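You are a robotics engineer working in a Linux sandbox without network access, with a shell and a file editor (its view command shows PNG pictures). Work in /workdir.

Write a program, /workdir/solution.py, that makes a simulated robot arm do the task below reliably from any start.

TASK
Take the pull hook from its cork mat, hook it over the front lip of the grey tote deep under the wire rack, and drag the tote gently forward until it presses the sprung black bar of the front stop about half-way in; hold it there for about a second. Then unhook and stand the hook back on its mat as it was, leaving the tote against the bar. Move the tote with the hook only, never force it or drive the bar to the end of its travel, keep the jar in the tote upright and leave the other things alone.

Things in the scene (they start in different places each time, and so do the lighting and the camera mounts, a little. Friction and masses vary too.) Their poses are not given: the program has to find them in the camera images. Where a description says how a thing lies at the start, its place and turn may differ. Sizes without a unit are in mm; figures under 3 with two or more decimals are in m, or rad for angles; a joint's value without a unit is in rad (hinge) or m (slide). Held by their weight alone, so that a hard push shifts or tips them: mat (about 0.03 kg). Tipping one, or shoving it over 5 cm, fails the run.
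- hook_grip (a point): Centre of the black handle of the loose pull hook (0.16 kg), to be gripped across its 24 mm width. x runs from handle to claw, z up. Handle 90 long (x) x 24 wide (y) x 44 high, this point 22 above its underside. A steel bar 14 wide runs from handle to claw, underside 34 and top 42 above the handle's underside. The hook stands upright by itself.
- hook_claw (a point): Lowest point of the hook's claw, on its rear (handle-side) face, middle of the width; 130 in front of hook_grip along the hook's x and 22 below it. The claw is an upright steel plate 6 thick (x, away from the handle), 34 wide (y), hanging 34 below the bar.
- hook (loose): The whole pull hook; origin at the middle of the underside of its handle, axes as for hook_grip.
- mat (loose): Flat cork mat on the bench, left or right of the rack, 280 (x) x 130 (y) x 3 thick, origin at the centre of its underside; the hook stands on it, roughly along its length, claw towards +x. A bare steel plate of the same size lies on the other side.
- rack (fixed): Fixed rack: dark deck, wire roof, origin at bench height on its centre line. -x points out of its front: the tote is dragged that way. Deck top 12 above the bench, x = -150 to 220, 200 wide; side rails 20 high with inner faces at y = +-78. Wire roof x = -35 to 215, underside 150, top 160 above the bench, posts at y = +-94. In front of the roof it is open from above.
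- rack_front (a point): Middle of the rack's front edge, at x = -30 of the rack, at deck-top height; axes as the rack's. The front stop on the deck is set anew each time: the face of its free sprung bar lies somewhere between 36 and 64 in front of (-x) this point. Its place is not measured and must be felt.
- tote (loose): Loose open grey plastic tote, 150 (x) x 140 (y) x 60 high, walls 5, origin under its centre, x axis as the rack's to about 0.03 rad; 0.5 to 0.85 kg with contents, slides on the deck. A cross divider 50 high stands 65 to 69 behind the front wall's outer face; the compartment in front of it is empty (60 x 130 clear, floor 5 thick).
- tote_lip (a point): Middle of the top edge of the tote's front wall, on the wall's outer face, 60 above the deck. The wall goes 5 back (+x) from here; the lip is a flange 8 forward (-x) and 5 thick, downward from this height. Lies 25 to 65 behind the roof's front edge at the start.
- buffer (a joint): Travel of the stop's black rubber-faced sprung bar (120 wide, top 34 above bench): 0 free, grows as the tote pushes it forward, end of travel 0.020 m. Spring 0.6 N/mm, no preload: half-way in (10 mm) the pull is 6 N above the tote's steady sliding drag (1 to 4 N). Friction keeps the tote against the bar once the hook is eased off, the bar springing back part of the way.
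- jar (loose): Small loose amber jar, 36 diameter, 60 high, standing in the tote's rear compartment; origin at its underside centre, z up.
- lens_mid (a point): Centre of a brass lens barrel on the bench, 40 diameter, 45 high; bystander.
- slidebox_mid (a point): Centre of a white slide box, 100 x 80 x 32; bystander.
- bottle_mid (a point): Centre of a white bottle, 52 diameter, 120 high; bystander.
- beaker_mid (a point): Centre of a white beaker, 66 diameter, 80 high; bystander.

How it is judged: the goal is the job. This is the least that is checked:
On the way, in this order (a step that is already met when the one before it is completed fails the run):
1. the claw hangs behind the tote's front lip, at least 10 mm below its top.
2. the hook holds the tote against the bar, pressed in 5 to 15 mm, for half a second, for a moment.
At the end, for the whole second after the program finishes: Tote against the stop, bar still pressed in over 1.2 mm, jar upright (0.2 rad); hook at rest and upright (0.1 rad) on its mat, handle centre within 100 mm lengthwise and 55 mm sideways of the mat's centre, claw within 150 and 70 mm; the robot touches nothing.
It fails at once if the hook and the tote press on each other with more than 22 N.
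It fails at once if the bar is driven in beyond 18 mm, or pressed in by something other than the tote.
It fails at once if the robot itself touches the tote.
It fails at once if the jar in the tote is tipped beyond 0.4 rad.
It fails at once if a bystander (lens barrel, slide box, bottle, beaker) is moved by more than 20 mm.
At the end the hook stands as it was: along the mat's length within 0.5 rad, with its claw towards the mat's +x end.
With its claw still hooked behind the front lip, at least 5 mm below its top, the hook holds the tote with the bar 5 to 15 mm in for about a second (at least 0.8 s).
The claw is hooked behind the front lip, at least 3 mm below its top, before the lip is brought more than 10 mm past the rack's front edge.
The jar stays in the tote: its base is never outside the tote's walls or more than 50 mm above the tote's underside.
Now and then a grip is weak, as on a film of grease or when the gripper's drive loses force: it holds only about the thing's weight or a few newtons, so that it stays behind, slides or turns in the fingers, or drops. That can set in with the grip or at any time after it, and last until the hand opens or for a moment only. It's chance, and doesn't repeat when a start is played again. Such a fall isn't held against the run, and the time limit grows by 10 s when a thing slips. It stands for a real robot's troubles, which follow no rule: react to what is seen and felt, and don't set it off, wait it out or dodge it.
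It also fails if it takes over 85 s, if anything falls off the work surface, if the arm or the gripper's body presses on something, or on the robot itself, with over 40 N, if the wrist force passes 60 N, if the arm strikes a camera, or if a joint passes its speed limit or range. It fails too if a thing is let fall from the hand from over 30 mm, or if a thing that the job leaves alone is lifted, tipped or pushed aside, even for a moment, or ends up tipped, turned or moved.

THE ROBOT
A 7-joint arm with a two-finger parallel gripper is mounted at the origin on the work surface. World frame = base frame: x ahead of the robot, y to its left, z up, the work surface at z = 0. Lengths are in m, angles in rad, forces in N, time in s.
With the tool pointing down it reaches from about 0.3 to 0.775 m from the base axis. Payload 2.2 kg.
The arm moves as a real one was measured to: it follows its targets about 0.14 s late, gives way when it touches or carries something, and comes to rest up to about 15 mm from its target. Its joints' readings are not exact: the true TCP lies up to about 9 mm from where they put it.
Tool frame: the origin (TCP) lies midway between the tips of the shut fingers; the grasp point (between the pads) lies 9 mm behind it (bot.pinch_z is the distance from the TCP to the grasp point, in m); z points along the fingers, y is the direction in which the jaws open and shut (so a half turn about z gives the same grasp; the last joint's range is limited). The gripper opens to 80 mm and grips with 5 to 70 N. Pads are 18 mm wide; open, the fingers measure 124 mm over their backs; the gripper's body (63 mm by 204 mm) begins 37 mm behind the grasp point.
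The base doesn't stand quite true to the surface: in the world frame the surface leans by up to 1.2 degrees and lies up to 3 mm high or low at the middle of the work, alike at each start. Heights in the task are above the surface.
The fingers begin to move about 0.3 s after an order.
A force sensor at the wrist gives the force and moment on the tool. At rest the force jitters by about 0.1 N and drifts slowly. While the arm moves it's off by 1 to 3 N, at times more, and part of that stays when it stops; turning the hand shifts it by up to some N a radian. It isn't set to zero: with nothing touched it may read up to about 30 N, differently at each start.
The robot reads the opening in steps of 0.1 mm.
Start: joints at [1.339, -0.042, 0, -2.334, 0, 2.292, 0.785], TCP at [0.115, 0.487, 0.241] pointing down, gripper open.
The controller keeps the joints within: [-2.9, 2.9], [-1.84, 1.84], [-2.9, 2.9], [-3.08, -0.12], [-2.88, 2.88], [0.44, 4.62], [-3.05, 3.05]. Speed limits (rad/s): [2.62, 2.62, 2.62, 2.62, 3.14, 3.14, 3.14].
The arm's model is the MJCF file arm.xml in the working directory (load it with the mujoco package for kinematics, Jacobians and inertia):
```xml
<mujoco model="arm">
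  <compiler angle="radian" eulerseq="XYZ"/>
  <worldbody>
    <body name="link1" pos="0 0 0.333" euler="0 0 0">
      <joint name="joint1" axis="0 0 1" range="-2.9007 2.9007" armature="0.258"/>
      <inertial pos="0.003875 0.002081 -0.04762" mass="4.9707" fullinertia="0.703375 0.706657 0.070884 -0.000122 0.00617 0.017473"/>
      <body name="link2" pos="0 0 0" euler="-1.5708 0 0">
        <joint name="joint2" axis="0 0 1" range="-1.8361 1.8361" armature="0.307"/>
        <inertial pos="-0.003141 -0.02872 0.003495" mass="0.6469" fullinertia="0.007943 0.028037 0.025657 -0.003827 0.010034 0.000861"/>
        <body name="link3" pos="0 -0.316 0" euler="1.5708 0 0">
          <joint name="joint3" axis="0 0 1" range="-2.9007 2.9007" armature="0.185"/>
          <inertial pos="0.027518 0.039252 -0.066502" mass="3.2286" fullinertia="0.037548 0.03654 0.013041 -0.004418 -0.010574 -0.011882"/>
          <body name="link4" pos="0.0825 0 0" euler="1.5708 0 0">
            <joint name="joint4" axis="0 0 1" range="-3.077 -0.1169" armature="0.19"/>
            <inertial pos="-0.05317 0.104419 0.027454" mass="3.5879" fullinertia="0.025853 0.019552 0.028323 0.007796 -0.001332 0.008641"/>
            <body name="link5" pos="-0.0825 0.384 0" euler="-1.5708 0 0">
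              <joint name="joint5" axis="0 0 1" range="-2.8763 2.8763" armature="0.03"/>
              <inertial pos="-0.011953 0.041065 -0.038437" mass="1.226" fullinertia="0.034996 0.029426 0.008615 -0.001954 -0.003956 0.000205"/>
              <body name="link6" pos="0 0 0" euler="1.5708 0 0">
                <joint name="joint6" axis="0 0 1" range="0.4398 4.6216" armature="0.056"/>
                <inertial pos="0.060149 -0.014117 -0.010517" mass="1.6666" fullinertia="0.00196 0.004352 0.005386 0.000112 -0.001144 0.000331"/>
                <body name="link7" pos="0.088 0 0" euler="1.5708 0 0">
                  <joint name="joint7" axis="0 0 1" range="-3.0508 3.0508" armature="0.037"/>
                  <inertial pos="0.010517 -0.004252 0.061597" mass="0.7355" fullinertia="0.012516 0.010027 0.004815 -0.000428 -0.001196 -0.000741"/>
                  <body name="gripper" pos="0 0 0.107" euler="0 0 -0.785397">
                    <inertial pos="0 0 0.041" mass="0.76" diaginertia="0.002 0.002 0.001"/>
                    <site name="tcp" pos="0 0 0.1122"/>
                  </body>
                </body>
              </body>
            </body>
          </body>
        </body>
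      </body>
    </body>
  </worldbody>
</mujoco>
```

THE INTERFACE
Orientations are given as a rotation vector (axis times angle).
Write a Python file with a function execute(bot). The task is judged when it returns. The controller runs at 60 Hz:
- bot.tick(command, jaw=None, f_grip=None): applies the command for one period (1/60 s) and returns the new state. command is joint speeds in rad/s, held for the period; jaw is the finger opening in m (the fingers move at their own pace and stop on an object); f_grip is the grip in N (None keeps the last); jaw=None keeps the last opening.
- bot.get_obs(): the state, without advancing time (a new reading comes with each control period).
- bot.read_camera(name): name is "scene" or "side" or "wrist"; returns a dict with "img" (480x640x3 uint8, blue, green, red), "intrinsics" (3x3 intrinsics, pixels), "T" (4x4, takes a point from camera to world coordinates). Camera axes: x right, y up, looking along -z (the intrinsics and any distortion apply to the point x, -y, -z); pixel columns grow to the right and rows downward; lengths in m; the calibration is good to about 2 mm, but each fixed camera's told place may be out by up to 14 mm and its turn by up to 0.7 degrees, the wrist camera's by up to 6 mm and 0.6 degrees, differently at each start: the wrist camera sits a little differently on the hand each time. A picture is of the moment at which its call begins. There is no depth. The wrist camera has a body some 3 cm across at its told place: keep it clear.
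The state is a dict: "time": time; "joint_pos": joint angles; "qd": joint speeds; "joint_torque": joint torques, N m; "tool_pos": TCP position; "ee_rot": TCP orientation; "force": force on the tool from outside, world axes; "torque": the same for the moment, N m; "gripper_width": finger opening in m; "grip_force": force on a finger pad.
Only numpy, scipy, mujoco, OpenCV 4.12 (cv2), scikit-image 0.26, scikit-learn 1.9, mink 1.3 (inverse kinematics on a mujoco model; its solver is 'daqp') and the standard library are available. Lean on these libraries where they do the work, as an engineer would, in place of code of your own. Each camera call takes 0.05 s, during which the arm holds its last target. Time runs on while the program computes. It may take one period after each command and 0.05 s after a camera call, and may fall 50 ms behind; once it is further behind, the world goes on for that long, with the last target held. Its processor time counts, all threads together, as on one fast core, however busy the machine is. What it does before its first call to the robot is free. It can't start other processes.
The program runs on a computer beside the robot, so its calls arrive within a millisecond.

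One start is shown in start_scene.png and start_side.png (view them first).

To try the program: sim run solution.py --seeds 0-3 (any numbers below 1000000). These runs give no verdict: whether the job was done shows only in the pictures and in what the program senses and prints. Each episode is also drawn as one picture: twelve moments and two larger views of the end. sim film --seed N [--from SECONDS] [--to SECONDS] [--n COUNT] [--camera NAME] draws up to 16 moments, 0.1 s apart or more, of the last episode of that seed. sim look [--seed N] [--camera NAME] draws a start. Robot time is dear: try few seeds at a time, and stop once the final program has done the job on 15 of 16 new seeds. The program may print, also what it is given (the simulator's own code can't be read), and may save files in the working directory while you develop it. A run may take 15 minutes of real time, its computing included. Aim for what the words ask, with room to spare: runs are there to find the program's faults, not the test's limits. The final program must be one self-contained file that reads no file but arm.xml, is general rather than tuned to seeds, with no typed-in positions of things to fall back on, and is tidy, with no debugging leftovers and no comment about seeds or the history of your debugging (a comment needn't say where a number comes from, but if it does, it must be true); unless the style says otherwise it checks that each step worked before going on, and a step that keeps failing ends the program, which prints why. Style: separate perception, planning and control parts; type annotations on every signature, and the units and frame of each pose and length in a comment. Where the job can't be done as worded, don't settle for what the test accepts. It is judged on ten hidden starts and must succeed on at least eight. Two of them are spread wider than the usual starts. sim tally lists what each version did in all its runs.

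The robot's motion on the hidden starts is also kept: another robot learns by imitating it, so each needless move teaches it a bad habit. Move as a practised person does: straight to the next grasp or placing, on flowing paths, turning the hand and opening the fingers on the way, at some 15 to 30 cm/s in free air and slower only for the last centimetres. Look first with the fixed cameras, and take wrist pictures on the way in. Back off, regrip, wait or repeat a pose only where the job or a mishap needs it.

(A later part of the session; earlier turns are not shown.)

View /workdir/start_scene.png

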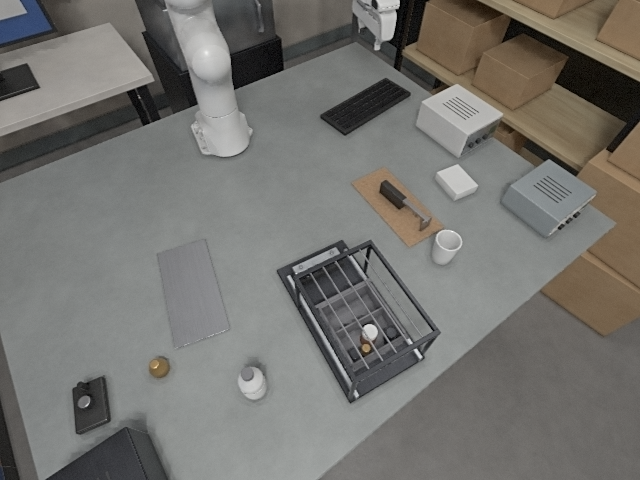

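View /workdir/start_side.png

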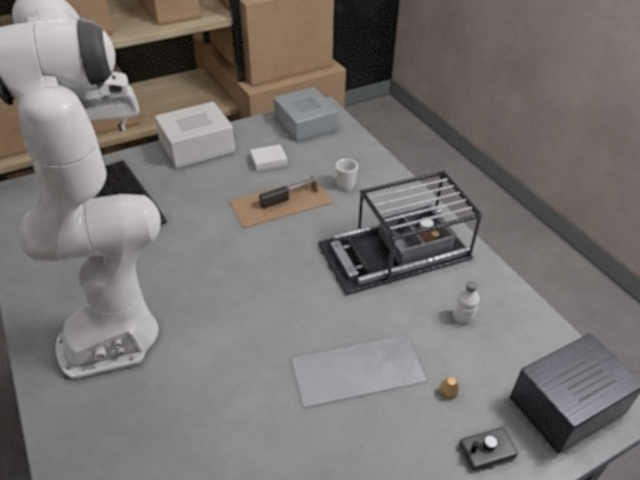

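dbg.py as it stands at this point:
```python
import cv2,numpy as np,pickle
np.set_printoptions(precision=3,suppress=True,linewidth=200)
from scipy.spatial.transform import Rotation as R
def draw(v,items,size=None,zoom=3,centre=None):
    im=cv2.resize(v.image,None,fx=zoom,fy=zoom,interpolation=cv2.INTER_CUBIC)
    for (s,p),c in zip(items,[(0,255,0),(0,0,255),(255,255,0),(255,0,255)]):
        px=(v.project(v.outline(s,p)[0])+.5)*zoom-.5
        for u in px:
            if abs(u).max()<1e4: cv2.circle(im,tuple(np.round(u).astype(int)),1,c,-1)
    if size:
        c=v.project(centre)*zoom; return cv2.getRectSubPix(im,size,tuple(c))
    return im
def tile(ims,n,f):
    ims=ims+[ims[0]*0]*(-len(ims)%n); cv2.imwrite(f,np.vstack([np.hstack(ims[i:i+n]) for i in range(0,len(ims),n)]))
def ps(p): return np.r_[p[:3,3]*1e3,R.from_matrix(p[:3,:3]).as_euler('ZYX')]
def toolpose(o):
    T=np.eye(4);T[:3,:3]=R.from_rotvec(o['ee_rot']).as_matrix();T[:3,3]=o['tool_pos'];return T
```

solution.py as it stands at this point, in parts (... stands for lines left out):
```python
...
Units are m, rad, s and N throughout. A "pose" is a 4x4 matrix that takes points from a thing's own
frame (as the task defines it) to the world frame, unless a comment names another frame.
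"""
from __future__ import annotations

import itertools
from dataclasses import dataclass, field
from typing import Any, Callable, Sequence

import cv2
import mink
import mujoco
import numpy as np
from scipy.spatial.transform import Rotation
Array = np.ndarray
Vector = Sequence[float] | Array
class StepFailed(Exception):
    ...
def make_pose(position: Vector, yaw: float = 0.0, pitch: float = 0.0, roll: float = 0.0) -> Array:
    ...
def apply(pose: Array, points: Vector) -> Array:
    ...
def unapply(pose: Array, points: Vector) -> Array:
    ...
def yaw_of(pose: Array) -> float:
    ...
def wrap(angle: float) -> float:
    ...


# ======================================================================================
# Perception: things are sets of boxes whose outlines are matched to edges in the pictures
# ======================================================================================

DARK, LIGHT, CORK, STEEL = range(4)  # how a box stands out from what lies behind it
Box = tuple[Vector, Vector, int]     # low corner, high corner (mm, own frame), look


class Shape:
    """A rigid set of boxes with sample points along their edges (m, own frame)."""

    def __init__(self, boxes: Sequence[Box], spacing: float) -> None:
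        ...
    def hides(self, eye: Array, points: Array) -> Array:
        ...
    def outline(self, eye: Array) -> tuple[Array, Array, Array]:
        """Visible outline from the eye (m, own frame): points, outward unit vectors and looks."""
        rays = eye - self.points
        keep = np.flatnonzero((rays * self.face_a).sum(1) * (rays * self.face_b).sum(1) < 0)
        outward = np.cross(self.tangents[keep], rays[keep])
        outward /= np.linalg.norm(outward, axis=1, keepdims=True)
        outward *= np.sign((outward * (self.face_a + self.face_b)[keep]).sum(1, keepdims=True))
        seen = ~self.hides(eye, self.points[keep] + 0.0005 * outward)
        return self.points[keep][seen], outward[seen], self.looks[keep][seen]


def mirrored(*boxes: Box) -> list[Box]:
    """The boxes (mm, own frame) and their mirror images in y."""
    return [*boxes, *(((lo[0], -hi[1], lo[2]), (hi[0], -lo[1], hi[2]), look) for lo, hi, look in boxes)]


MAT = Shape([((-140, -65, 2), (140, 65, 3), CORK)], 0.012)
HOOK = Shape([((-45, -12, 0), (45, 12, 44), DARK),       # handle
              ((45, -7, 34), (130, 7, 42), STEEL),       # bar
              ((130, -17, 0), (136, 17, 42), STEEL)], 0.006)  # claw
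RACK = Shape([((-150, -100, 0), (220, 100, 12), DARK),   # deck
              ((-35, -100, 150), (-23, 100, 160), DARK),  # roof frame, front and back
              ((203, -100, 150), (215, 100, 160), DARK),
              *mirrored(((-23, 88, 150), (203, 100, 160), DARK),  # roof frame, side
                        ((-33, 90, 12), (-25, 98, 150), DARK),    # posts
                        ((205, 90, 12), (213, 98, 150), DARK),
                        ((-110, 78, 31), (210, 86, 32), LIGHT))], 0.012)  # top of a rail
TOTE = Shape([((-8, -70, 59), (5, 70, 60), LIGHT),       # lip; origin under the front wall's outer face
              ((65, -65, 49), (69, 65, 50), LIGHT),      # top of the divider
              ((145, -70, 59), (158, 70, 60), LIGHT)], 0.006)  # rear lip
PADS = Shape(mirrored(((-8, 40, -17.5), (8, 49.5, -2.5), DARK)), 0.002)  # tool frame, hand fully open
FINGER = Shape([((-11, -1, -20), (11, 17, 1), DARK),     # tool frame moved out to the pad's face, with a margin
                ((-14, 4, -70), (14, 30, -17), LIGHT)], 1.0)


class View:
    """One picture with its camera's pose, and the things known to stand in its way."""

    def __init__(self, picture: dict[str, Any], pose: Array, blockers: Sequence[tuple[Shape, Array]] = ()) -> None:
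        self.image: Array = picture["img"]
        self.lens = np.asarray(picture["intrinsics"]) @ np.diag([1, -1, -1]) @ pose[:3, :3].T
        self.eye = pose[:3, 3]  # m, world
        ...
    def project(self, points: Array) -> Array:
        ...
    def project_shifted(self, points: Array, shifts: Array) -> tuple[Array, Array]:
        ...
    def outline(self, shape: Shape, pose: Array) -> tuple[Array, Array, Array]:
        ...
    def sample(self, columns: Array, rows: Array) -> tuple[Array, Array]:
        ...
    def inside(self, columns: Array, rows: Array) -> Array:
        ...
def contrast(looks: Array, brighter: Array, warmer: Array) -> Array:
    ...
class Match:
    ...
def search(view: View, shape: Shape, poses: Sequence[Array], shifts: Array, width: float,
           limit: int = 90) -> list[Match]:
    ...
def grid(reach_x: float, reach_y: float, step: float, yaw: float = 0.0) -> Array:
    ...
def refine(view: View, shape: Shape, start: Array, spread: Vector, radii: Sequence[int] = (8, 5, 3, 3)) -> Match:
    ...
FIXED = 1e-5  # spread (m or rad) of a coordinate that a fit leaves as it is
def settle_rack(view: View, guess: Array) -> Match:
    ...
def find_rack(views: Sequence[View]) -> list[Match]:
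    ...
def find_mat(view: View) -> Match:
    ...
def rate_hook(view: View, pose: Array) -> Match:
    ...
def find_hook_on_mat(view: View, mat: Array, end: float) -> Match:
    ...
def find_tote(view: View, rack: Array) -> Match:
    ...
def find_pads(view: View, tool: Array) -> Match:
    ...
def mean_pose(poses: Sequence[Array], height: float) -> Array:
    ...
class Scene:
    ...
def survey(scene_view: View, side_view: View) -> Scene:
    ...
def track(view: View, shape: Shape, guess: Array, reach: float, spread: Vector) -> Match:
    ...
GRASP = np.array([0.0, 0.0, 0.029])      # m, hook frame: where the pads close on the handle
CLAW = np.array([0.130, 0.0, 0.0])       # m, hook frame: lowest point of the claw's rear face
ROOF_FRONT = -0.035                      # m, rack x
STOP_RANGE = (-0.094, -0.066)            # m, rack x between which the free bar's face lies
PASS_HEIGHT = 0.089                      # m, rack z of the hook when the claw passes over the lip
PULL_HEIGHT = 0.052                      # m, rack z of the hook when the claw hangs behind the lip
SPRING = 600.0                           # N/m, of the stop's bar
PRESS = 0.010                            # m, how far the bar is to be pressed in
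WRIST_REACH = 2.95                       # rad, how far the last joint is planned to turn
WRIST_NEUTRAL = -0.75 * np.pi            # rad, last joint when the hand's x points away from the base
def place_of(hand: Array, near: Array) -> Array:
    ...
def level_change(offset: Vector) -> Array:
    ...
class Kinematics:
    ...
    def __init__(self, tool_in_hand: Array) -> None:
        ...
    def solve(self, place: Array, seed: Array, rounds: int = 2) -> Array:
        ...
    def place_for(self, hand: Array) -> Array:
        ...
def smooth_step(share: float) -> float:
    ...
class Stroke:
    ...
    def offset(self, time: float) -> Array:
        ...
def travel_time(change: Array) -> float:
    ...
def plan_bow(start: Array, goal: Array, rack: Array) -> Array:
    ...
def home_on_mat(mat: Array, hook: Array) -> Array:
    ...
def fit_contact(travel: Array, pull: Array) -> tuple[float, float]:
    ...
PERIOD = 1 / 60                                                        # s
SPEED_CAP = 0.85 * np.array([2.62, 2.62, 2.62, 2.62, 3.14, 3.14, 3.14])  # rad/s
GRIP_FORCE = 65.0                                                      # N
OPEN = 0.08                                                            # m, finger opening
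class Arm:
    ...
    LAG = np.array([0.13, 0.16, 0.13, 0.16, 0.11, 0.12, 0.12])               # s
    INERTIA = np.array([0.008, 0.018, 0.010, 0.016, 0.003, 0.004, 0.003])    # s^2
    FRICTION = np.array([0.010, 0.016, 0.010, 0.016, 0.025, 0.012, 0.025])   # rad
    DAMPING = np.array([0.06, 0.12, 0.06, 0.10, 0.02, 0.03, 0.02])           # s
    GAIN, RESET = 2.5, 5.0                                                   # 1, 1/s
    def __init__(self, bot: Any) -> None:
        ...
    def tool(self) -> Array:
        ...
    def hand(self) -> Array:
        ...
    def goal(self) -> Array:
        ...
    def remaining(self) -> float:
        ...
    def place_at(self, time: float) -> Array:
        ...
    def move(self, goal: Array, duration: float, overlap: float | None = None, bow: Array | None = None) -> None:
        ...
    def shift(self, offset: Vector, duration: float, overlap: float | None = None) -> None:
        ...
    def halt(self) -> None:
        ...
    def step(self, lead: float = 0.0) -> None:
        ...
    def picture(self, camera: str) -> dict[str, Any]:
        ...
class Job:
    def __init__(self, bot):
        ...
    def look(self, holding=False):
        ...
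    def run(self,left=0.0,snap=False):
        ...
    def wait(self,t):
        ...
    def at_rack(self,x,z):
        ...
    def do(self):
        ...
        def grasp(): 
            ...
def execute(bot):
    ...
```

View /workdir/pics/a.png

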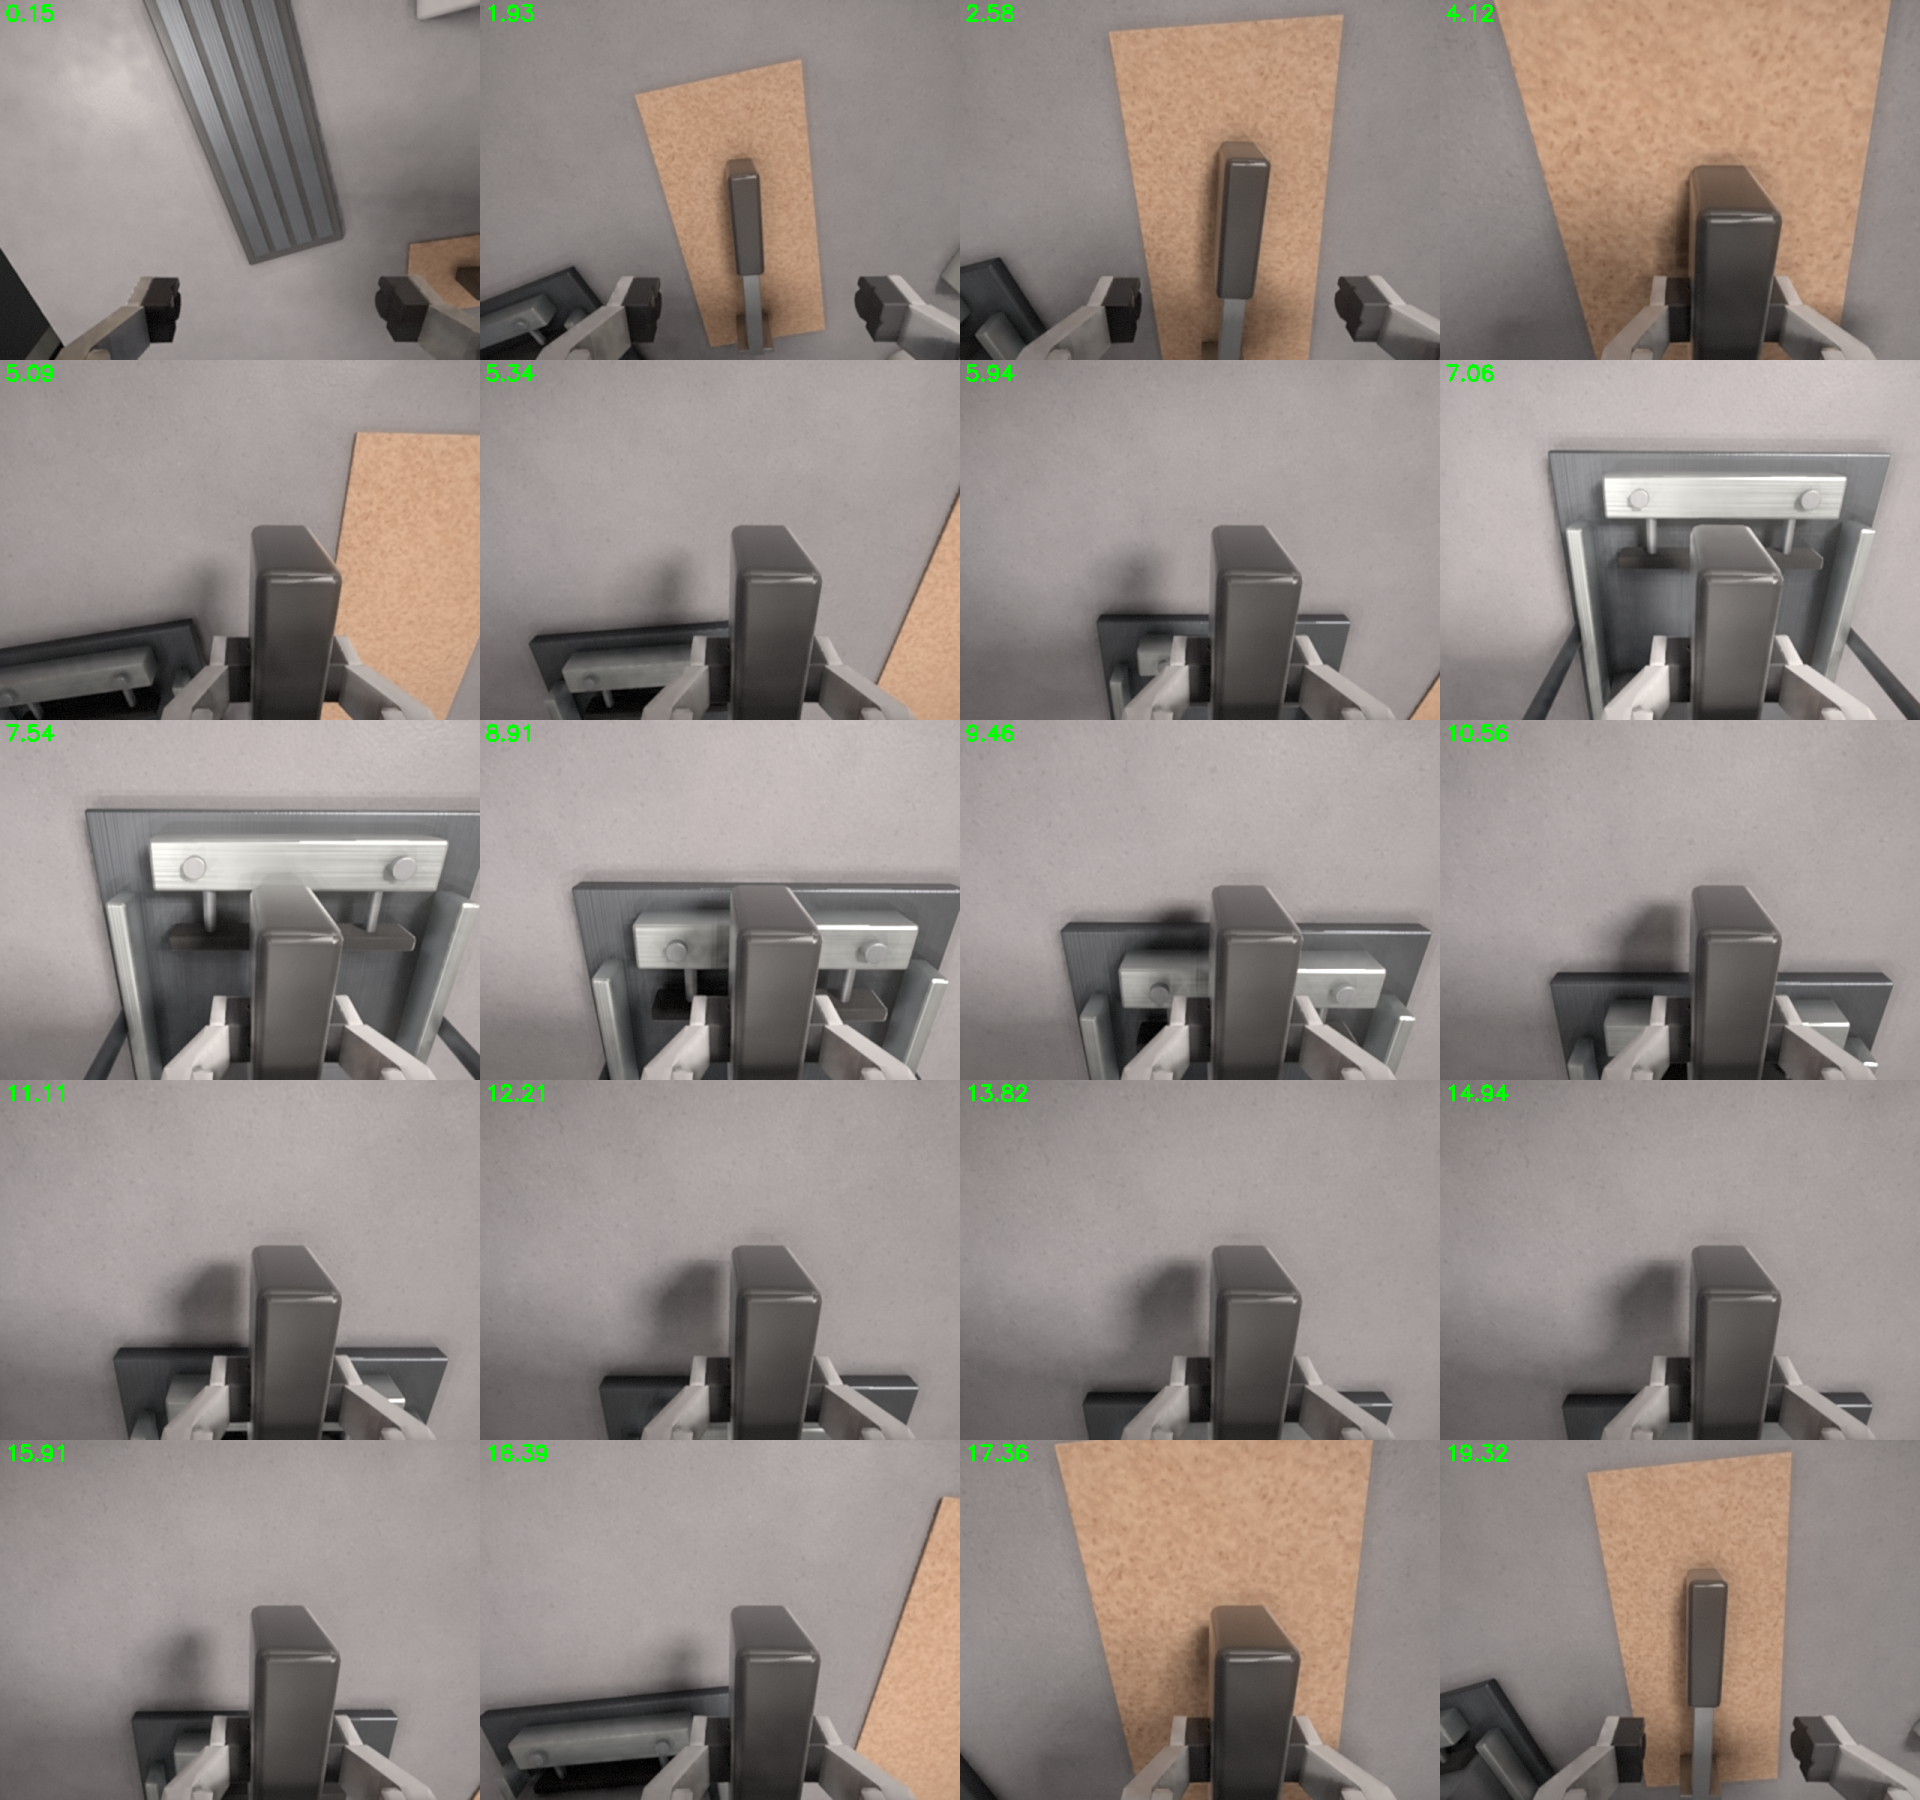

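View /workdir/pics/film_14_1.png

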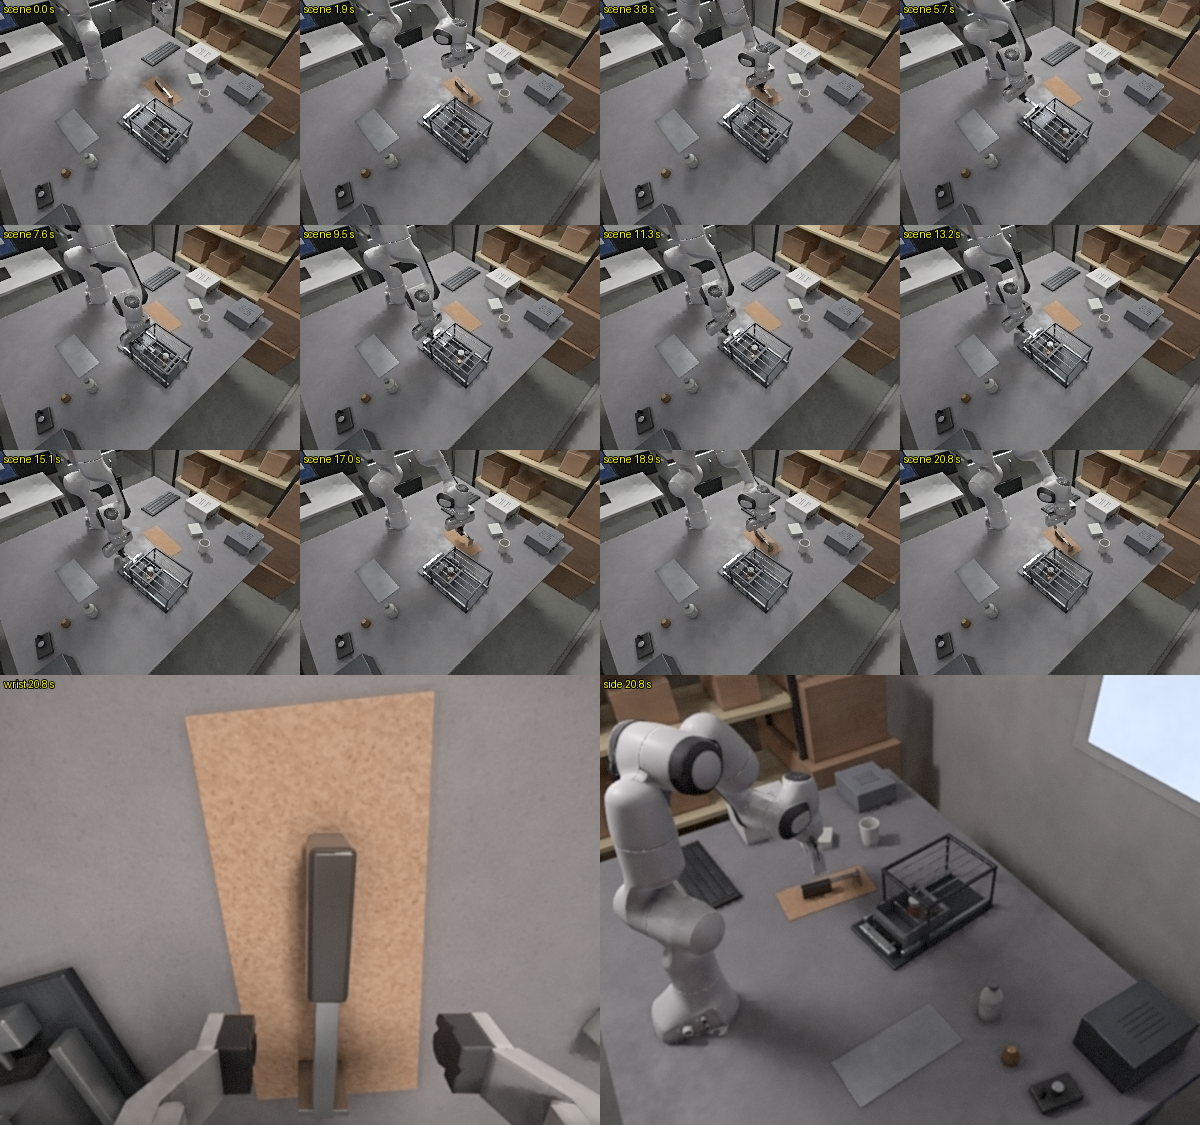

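```bash
cd /workdir; cat > t3.py <<'E'
from solution import *;from dbg import *;import sys
log,pics=pickle.load(open(f'data/run1.pkl','rb'))
T=toolpose(pics[2]['obs']);mount=make_pose(-unapply(T,find_pads(View(pics[2],pics[2]['T']),T).pose[:3,3]));print(ps(mount))
H=np.linalg.inv(make_pose((0,0,-.0088),0,np.pi))
def view(p,hold):
    tool=toolpose(p['obs']);w=p['obs']['gripper_width']
    bl=[(FINGER,tool@make_pose((0,0,0),t)@make_pose((0,w/2,0))) for t in (0,np.pi)]
    if hold: bl.append((HOOK,tool@H@make_pose(-GRASP)))
    return View(p,tool@mount@np.linalg.inv(tool)@p['T'],bl)
A=[]
for p in pics:
    t=p['obs']['time']
    if p['name']!='wrist': continue
    if 1<t<3:
        v=view(p,0);m=track(v,MAT,make_pose((.431,.227,.005),-.074),.01,(.02,.02,.01,.012,.012,.05));h=refine(v,HOOK,make_pose((.403,.230,m.pose[2,3]+.003),-.165),(.02,.02,.0005,.002,.002,.05));print(t,ps(m.pose),ps(h.pose),h.score);A.append(draw(v,[(MAT,m.pose),(HOOK,h.pose)],zoom=1))
    if 4<t<4.3:
        v=view(p,0);h=refine(v,HOOK,h.pose,(.005,.005,.005,.01,.01,.02));print(t,ps(h.pose),h.score);A.append(draw(v,[(HOOK,h.pose)],zoom=1))
    if 5.2<t<9:
        v=view(p,1);r=refine(v,RACK,make_pose((.587,-.036,.003),.137),(.02,.02,.02,.012,.012,.05),(14,8,5,3,3));print(t,ps(r.pose),r.score);A.append(draw(v,[(RACK,r.pose)],zoom=1))
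tile(A,3,'pics/a.png')
E
python t3.py
```

View /workdir/pics/a.png

```text
[2.68  3.419 0.446 0.    0.    0.   ]
1.925 [431.    227.463   7.924  -0.074  -0.001  -0.001] [403.184 230.235  10.921  -0.166   0.     -0.   ] 0.5789637565612793
2.275 [431.45  226.756   6.781  -0.074  -0.      0.001] [403.372 229.136   9.778  -0.161   0.     -0.   ] 0.5896317362785339
2.575 [431.186 226.924   6.594  -0.075  -0.004   0.   ] [403.554 229.461   9.594  -0.16   -0.     -0.   ] 0.5364121794700623
4.125 [402.597 229.413   8.308  -0.165  -0.001  -0.   ] 0.5159604549407959
5.3417 [587.098 -28.899   6.64    0.139  -0.     -0.001] 0.8323171734809875
5.6417 [586.675 -29.175   6.746   0.141  -0.001  -0.002] 0.9176880121231079
5.9417 [586.923 -29.385   6.133   0.141  -0.     -0.001] 1.0
6.575 [587.253 -33.03    1.15    0.137  -0.     -0.001] 0.5506307482719421
7.0583 [585.05  -32.476   2.81    0.133  -0.001  -0.   ] 0.39652568101882935
7.5417 [586.095 -33.294   2.957   0.119  -0.001   0.003] 0.4032846987247467
8.3583 [587.194 -33.625   3.038   0.113  -0.001   0.003] 0.37942442297935486
8.9083 [585.586 -32.433   3.716   0.135  -0.001  -0.   ] 0.6091286540031433
```

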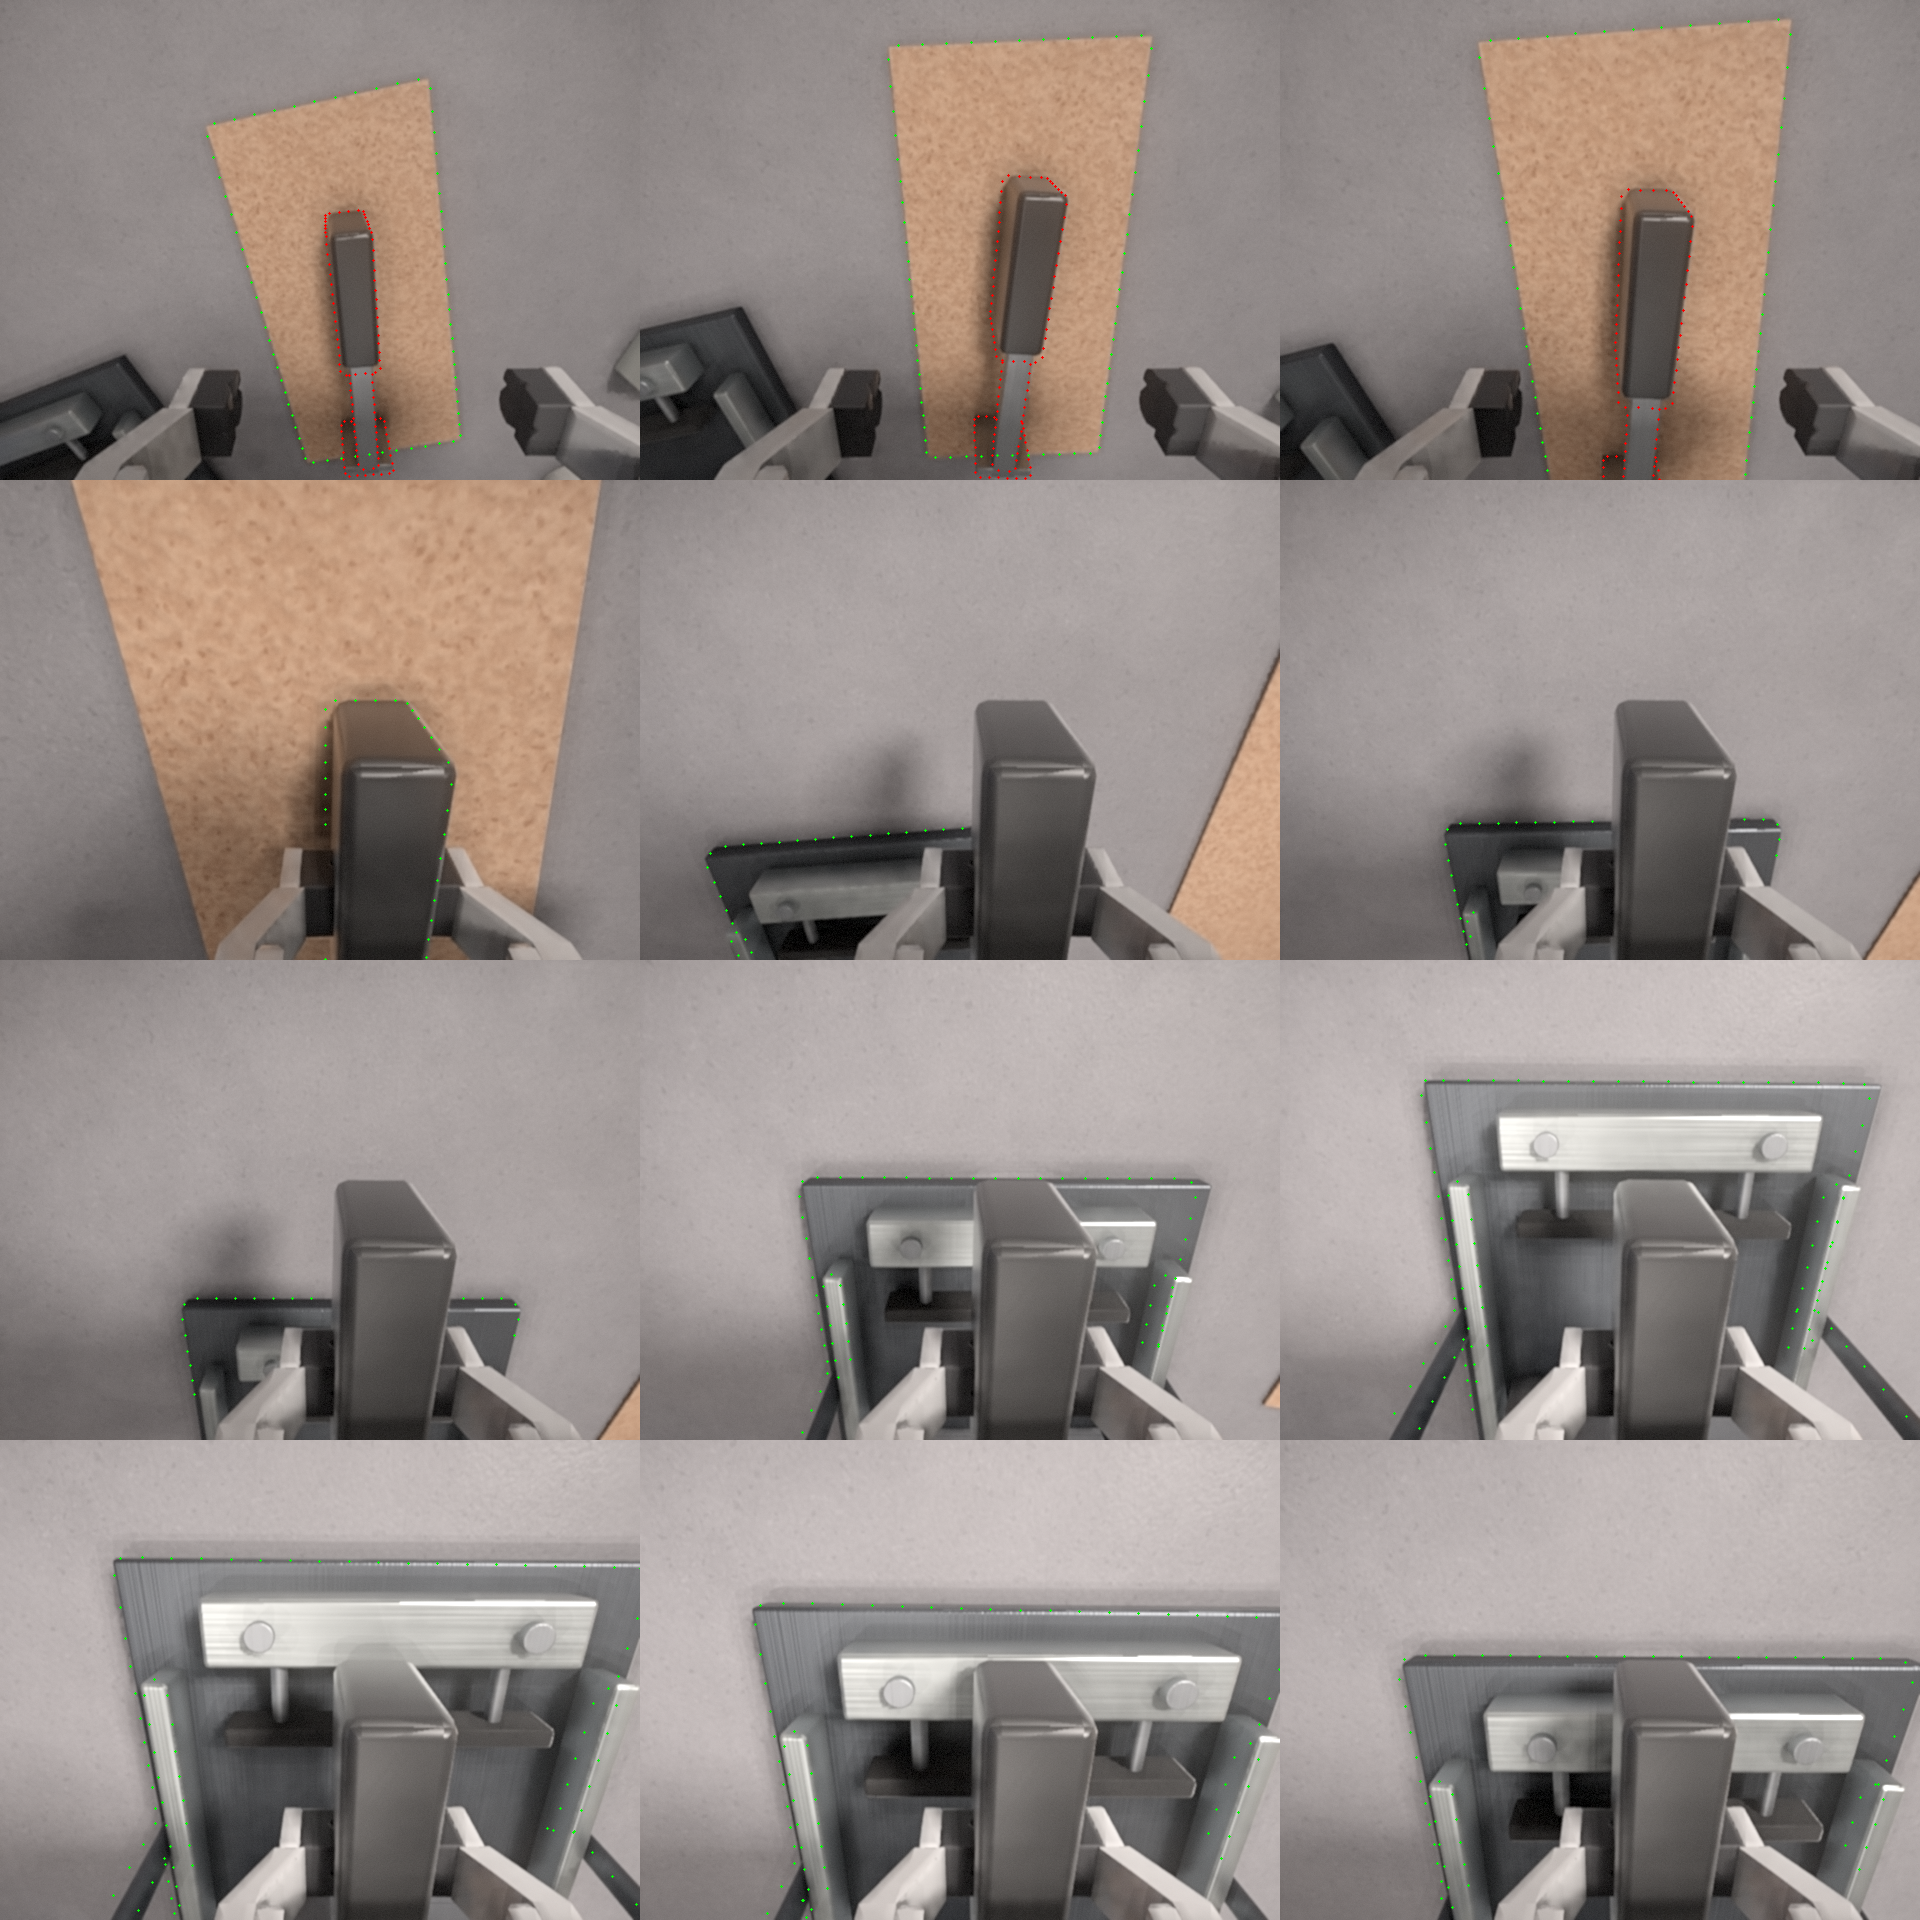

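```bash
cd /workdir; python - <<'E'
s=open('part1.py').read()
def rep(a,b):
    global s
    assert a in s,a
    s=s.replace(a,b)
a=s.index('Box = tuple');b=s.index('    def hides')
s=s[:a]+'''

class Box(NamedTuple):
    """A part of a thing, in mm in the thing's own frame."""
    low: Vector
    high: Vector
    look: int
    radius: float = 0.0  # rounding of its edges


class Shape:
    """A rigid set of boxes with sample points along their edges (m, own frame)."""

    def __init__(self, boxes: Sequence[Box], spacing: float) -> None:
        self.low = np.array([np.add(box.low, box.radius) for box in boxes]) / 1000
        self.high = np.array([np.subtract(box.high, box.radius) for box in boxes]) / 1000
        rows, axes = [], np.eye(3)
        for low, high, box in zip(self.low, self.high, boxes):
            for along, sign_a, sign_b in itertools.product(range(3), (-1, 1), (-1, 1)):
                length = high[along] - low[along]
                if length < 0.004:
                    continue
                a, b = (along + 1) % 3, (along + 2) % 3
                count = max(1, round(length / spacing))
                for share in (np.arange(count) + 0.5) / count:
                    point = low.copy()
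                    point[along] += share * length
                    point[a] = high[a] if sign_a > 0 else low[a]
                    point[b] = high[b] if sign_b > 0 else low[b]
                    rows.append((point, axes[along], axes[a] * sign_a, axes[b] * sign_b, box.look, box.radius / 1000))
        self.points, self.tangents, self.face_a, self.face_b, self.looks, self.radii = map(np.array, zip(*rows))

'''+s[b:]
rep('''        seen = ~self.hides(eye, self.points[keep] + 0.0005 * outward)
        return self.points[keep][seen], outward[seen], self.looks[keep][seen]''','''        points = self.points[keep] + self.radii[keep, None] * outward
        seen = ~self.hides(eye, points + 0.0005 * outward)
        return points[seen], outward[seen], self.looks[keep][seen]''')
rep("return [*boxes, *(((lo[0], -hi[1], lo[2]), (hi[0], -lo[1], hi[2]), look) for lo, hi, look in boxes)]","return [*boxes, *(Box((lo[0], -hi[1], lo[2]), (hi[0], -lo[1], hi[2]), *rest) for lo, hi, *rest in boxes)]")
rep("Callable, Sequence","Callable, NamedTuple, Sequence")
import re
a=s.index('MAT = Shape');b=s.index('class View')
s=s[:a]+'''MAT = Shape([Box((-140, -65, 2), (140, 65, 3), CORK)], 0.012)
HANDLE_BOX = Box((-45, -12, 0), (45, 12, 44), DARK, 4)
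HANDLE = Shape([HANDLE_BOX], 0.002)
HOOK = Shape([HANDLE_BOX,
              Box((41, -7, 34), (130, 7, 42), STEEL),               # bar
              Box((130, -17, 0), (136, 17, 42), STEEL)], 0.006)     # claw
DECK_BOX = Box((-150, -100, 0), (220, 100, 12), DARK, 1)
DECK = Shape([DECK_BOX], 0.004)
RACK = Shape([DECK_BOX,
              Box((-35, -100, 150), (-23, 100, 160), DARK),         # roof frame, front and back
              Box((203, -100, 150), (215, 100, 160), DARK),
              *mirrored(Box((-23, 88, 150), (203, 100, 160), DARK),  # roof frame, side
                        Box((-33, 90, 12), (-25, 98, 150), DARK),   # posts
                        Box((205, 90, 12), (213, 98, 150), DARK),
                        Box((-110, 78, 31), (210, 86, 32), LIGHT))], 0.012)  # top of a rail
TOTE = Shape([Box((-8, -70, 59), (5, 70, 60), LIGHT),               # lip; origin under the wall's outer face
              Box((65, -65, 49), (69, 65, 50), LIGHT),              # top of the divider
              Box((145, -70, 59), (158, 70, 60), LIGHT)], 0.006)    # rear lip
PADS = Shape(mirrored(Box((-8, 40, -17.5), (8, 49.5, -2.5), DARK)), 0.002)  # tool frame, hand fully open
FINGER = Shape([Box((-11, 1, -20), (11, 17, 1), DARK),              # tool frame moved out to the pad's face
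                Box((-14, 4, -70), (14, 30, -17), LIGHT)], 1.0)


'''+s[b:]
open('part1.py','w').write(s)
E
cat part1.py part2.py part3.py > solution.py
cat > t4.py <<'E'
exec(open('t3.py').read().split('A=[]')[0])
V=[view(p,0) for p in pics if p['name']=='wrist' and 1<p['obs']['time']<3]
M=[track(v,MAT,make_pose((.431,.227,.005),-.074),.01,(.02,.02,.01,.012,.012,.05)).pose for v in V]
for r in (0,2,3,4,5):
    S=Shape([Box((-45,-12,0),(45,12,44),DARK,r),Box((45-r,-7,34),(130,7,42),STEEL),Box((130,-17,0),(136,17,42),STEEL)],.003)
    for v,m in zip(V,M):
        h=refine(v,S,make_pose((.403,.230,m[2,3]+.003),-.165),(.02,.02,.005,.002,.002,.05));print(r,ps(np.linalg.inv(m)@h.pose),h.score)
    S=Shape([Box((-45,-12,0),(45,12,44),DARK,r)],.002)
    for p in pics:
        if p['name']=='wrist' and 4<p['obs']['time']<7.6:
            hand=toolpose(p['obs'])@H;h=refine(view(p,0),S,hand@make_pose(-GRASP+(-.002,0,.004)),(.01,.003,.01,.01,.05,.01),(14,8,5,3));print('   ',r,p['obs']['time'],ps(np.linalg.inv(hand)@h.pose),'%.2f'%h.score)
E
python t4.py
```

```text
[2.68  3.419 0.446 0.    0.    0.   ]
0 [-25.096   1.737  -6.404  -0.102   0.001   0.001] 0.7476538419723511
0 [-28.074   0.306   3.17   -0.087   0.     -0.001] 0.5646028518676758
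0 [-27.803   0.542   2.196  -0.085   0.004  -0.001] 0.5520990490913391
    0 4.125 [  1.006   4.108 -39.954   0.002   0.069   0.004] 0.67
    0 4.6083 [  0.897   3.921 -38.498   0.004   0.051   0.004] 0.62
    0 5.0917 [ -1.122   0.594 -31.913  -0.008   0.037  -0.   ] 0.71
    0 5.3417 [ -1.297   0.701 -30.402   0.      0.023   0.   ] 0.48
    0 5.6417 [  1.026   4.073 -39.326   0.004   0.059   0.004] 0.69
    0 5.9417 [  1.177   4.228 -40.121   0.001   0.064   0.004] 0.70
    0 6.575 [  0.208   4.183 -40.126   0.003   0.071   0.005] 0.64
    0 7.0583 [  5.124   4.183 -38.599  -0.002  -0.015   0.   ] 0.69
    0 7.5417 [  5.147   4.204 -38.693  -0.003  -0.013   0.   ] 0.71
2 [-26.599   1.625  -3.208  -0.1     0.001   0.001] 0.7442077398300171
2 [-28.583   0.877   2.614  -0.091   0.     -0.001] 0.5757592916488647
2 [-27.378   1.906  -1.529  -0.091   0.004  -0.   ] 0.6005330085754395
    2 4.125 [ -0.284   3.839 -37.429   0.      0.059   0.004] 0.68
    2 4.6083 [ -0.328   3.719 -36.132   0.003   0.04    0.004] 0.61
    2 5.0917 [ -2.213   0.459 -29.671  -0.007   0.025  -0.   ] 0.71
    2 5.3417 [ -1.635   0.62  -29.589   0.001  -0.005  -0.001] 0.61
    2 5.6417 [ -0.058   3.865 -37.353   0.003   0.047   0.004] 0.69
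    2 5.9417 [  0.051   3.933 -37.527   0.002   0.045   0.004] 0.69
    2 6.575 [ -0.765   3.982 -37.924   0.001   0.051   0.003] 0.65
    2 7.0583 [  3.493   3.919 -36.168  -0.002  -0.019   0.001] 0.69
    2 7.5417 [  3.472   3.914 -36.171  -0.002  -0.018   0.001] 0.69
3 [-27.009   1.682  -2.332  -0.1     0.001   0.002] 0.7923933267593384
3 [-28.803   1.144   2.577  -0.094   0.     -0.001] 0.5490866303443909
3 [-28.046   1.814  -0.192  -0.093   0.004  -0.001] 0.6101399660110474
    3 4.125 [ -0.859   3.688 -35.845   0.001   0.049   0.004] 0.65
    3 4.6083 [ -0.841   3.605 -34.943   0.001   0.032   0.004] 0.63
    3 5.0917 [ -2.585   0.411 -28.716  -0.006   0.012  -0.001] 0.69
    3 5.3417 [ -1.166   1.896 -31.927   0.012  -0.003  -0.003] 0.43
    3 5.6417 [ -0.586   3.808 -36.513   0.001   0.046   0.003] 0.70
    3 5.9417 [ -0.622   3.784 -36.184   0.003   0.043   0.003] 0.71
    3 6.575 [ -1.444   3.871 -36.85    0.002   0.054   0.003] 0.64
    3 7.0583 [  2.63    3.809 -35.234  -0.002  -0.017   0.   ] 0.72
    3 7.5417 [  2.645   3.849 -35.574  -0.003  -0.014   0.   ] 0.74
4 [-27.494   1.664  -1.057  -0.099   0.001   0.002] 0.7860366106033325
4 [-29.14    1.342   2.807  -0.096   0.     -0.001] 0.5743874311447144
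4 [-29.249   1.226   3.291  -0.094   0.004  -0.001] 0.61585533618927
    4 4.125 [ -1.453   3.581 -34.618  -0.      0.042   0.003] 0.62
    4 4.6083 [ -1.506   3.474 -33.738   0.002   0.03    0.003] 0.60
    4 5.0917 [ -3.025   0.332 -27.522  -0.006  -0.001  -0.001] 0.75
    4 5.3417 [ -1.262   3.483 -34.464   0.006   0.035   0.003] 0.65
    4 5.6417 [ -1.197   3.694 -35.39    0.001   0.042   0.003] 0.68
    4 5.9417 [ -1.228   3.698 -35.224   0.001   0.042   0.003] 0.73
    4 6.575 [ -2.027   3.746 -35.594   0.002   0.049   0.003] 0.66
    4 7.0583 [  1.815   3.67  -33.999  -0.002  -0.02    0.001] 0.71
    4 7.5417 [  1.798   3.708 -34.21   -0.003  -0.016   0.   ] 0.74
5 [-27.891   1.71    0.12   -0.1     0.001   0.002] 0.7918643355369568
5 [-29.347   1.642   2.743  -0.098   0.     -0.001] 0.5933394432067871
5 [-29.328   1.628   2.655  -0.096   0.003  -0.001] 0.6364572048187256
    5 4.125 [ -2.104   3.415 -33.141   0.001   0.036   0.003] 0.65
    5 4.6083 [ -2.068   3.392 -32.738   0.002   0.032   0.003] 0.63
    5 5.0917 [ -3.629   0.255 -26.348  -0.006  -0.004  -0.001] 0.79
    5 5.3417 [ -1.536   3.206 -32.822   0.006   0.016   0.002] 0.62
    5 5.6417 [ -1.76    3.538 -34.036   0.002   0.034   0.003] 0.66
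    5 5.9417 [ -1.764   3.589 -34.094   0.002   0.035   0.003] 0.70
    5 6.575 [ -0.166   3.581 -33.609  -0.001   0.005   0.001] 0.67
    5 7.0583 [  0.956   3.558 -32.983  -0.003  -0.018   0.   ] 0.76
    5 7.5417 [  0.919   3.573 -33.076  -0.003  -0.014   0.   ] 0.72
```

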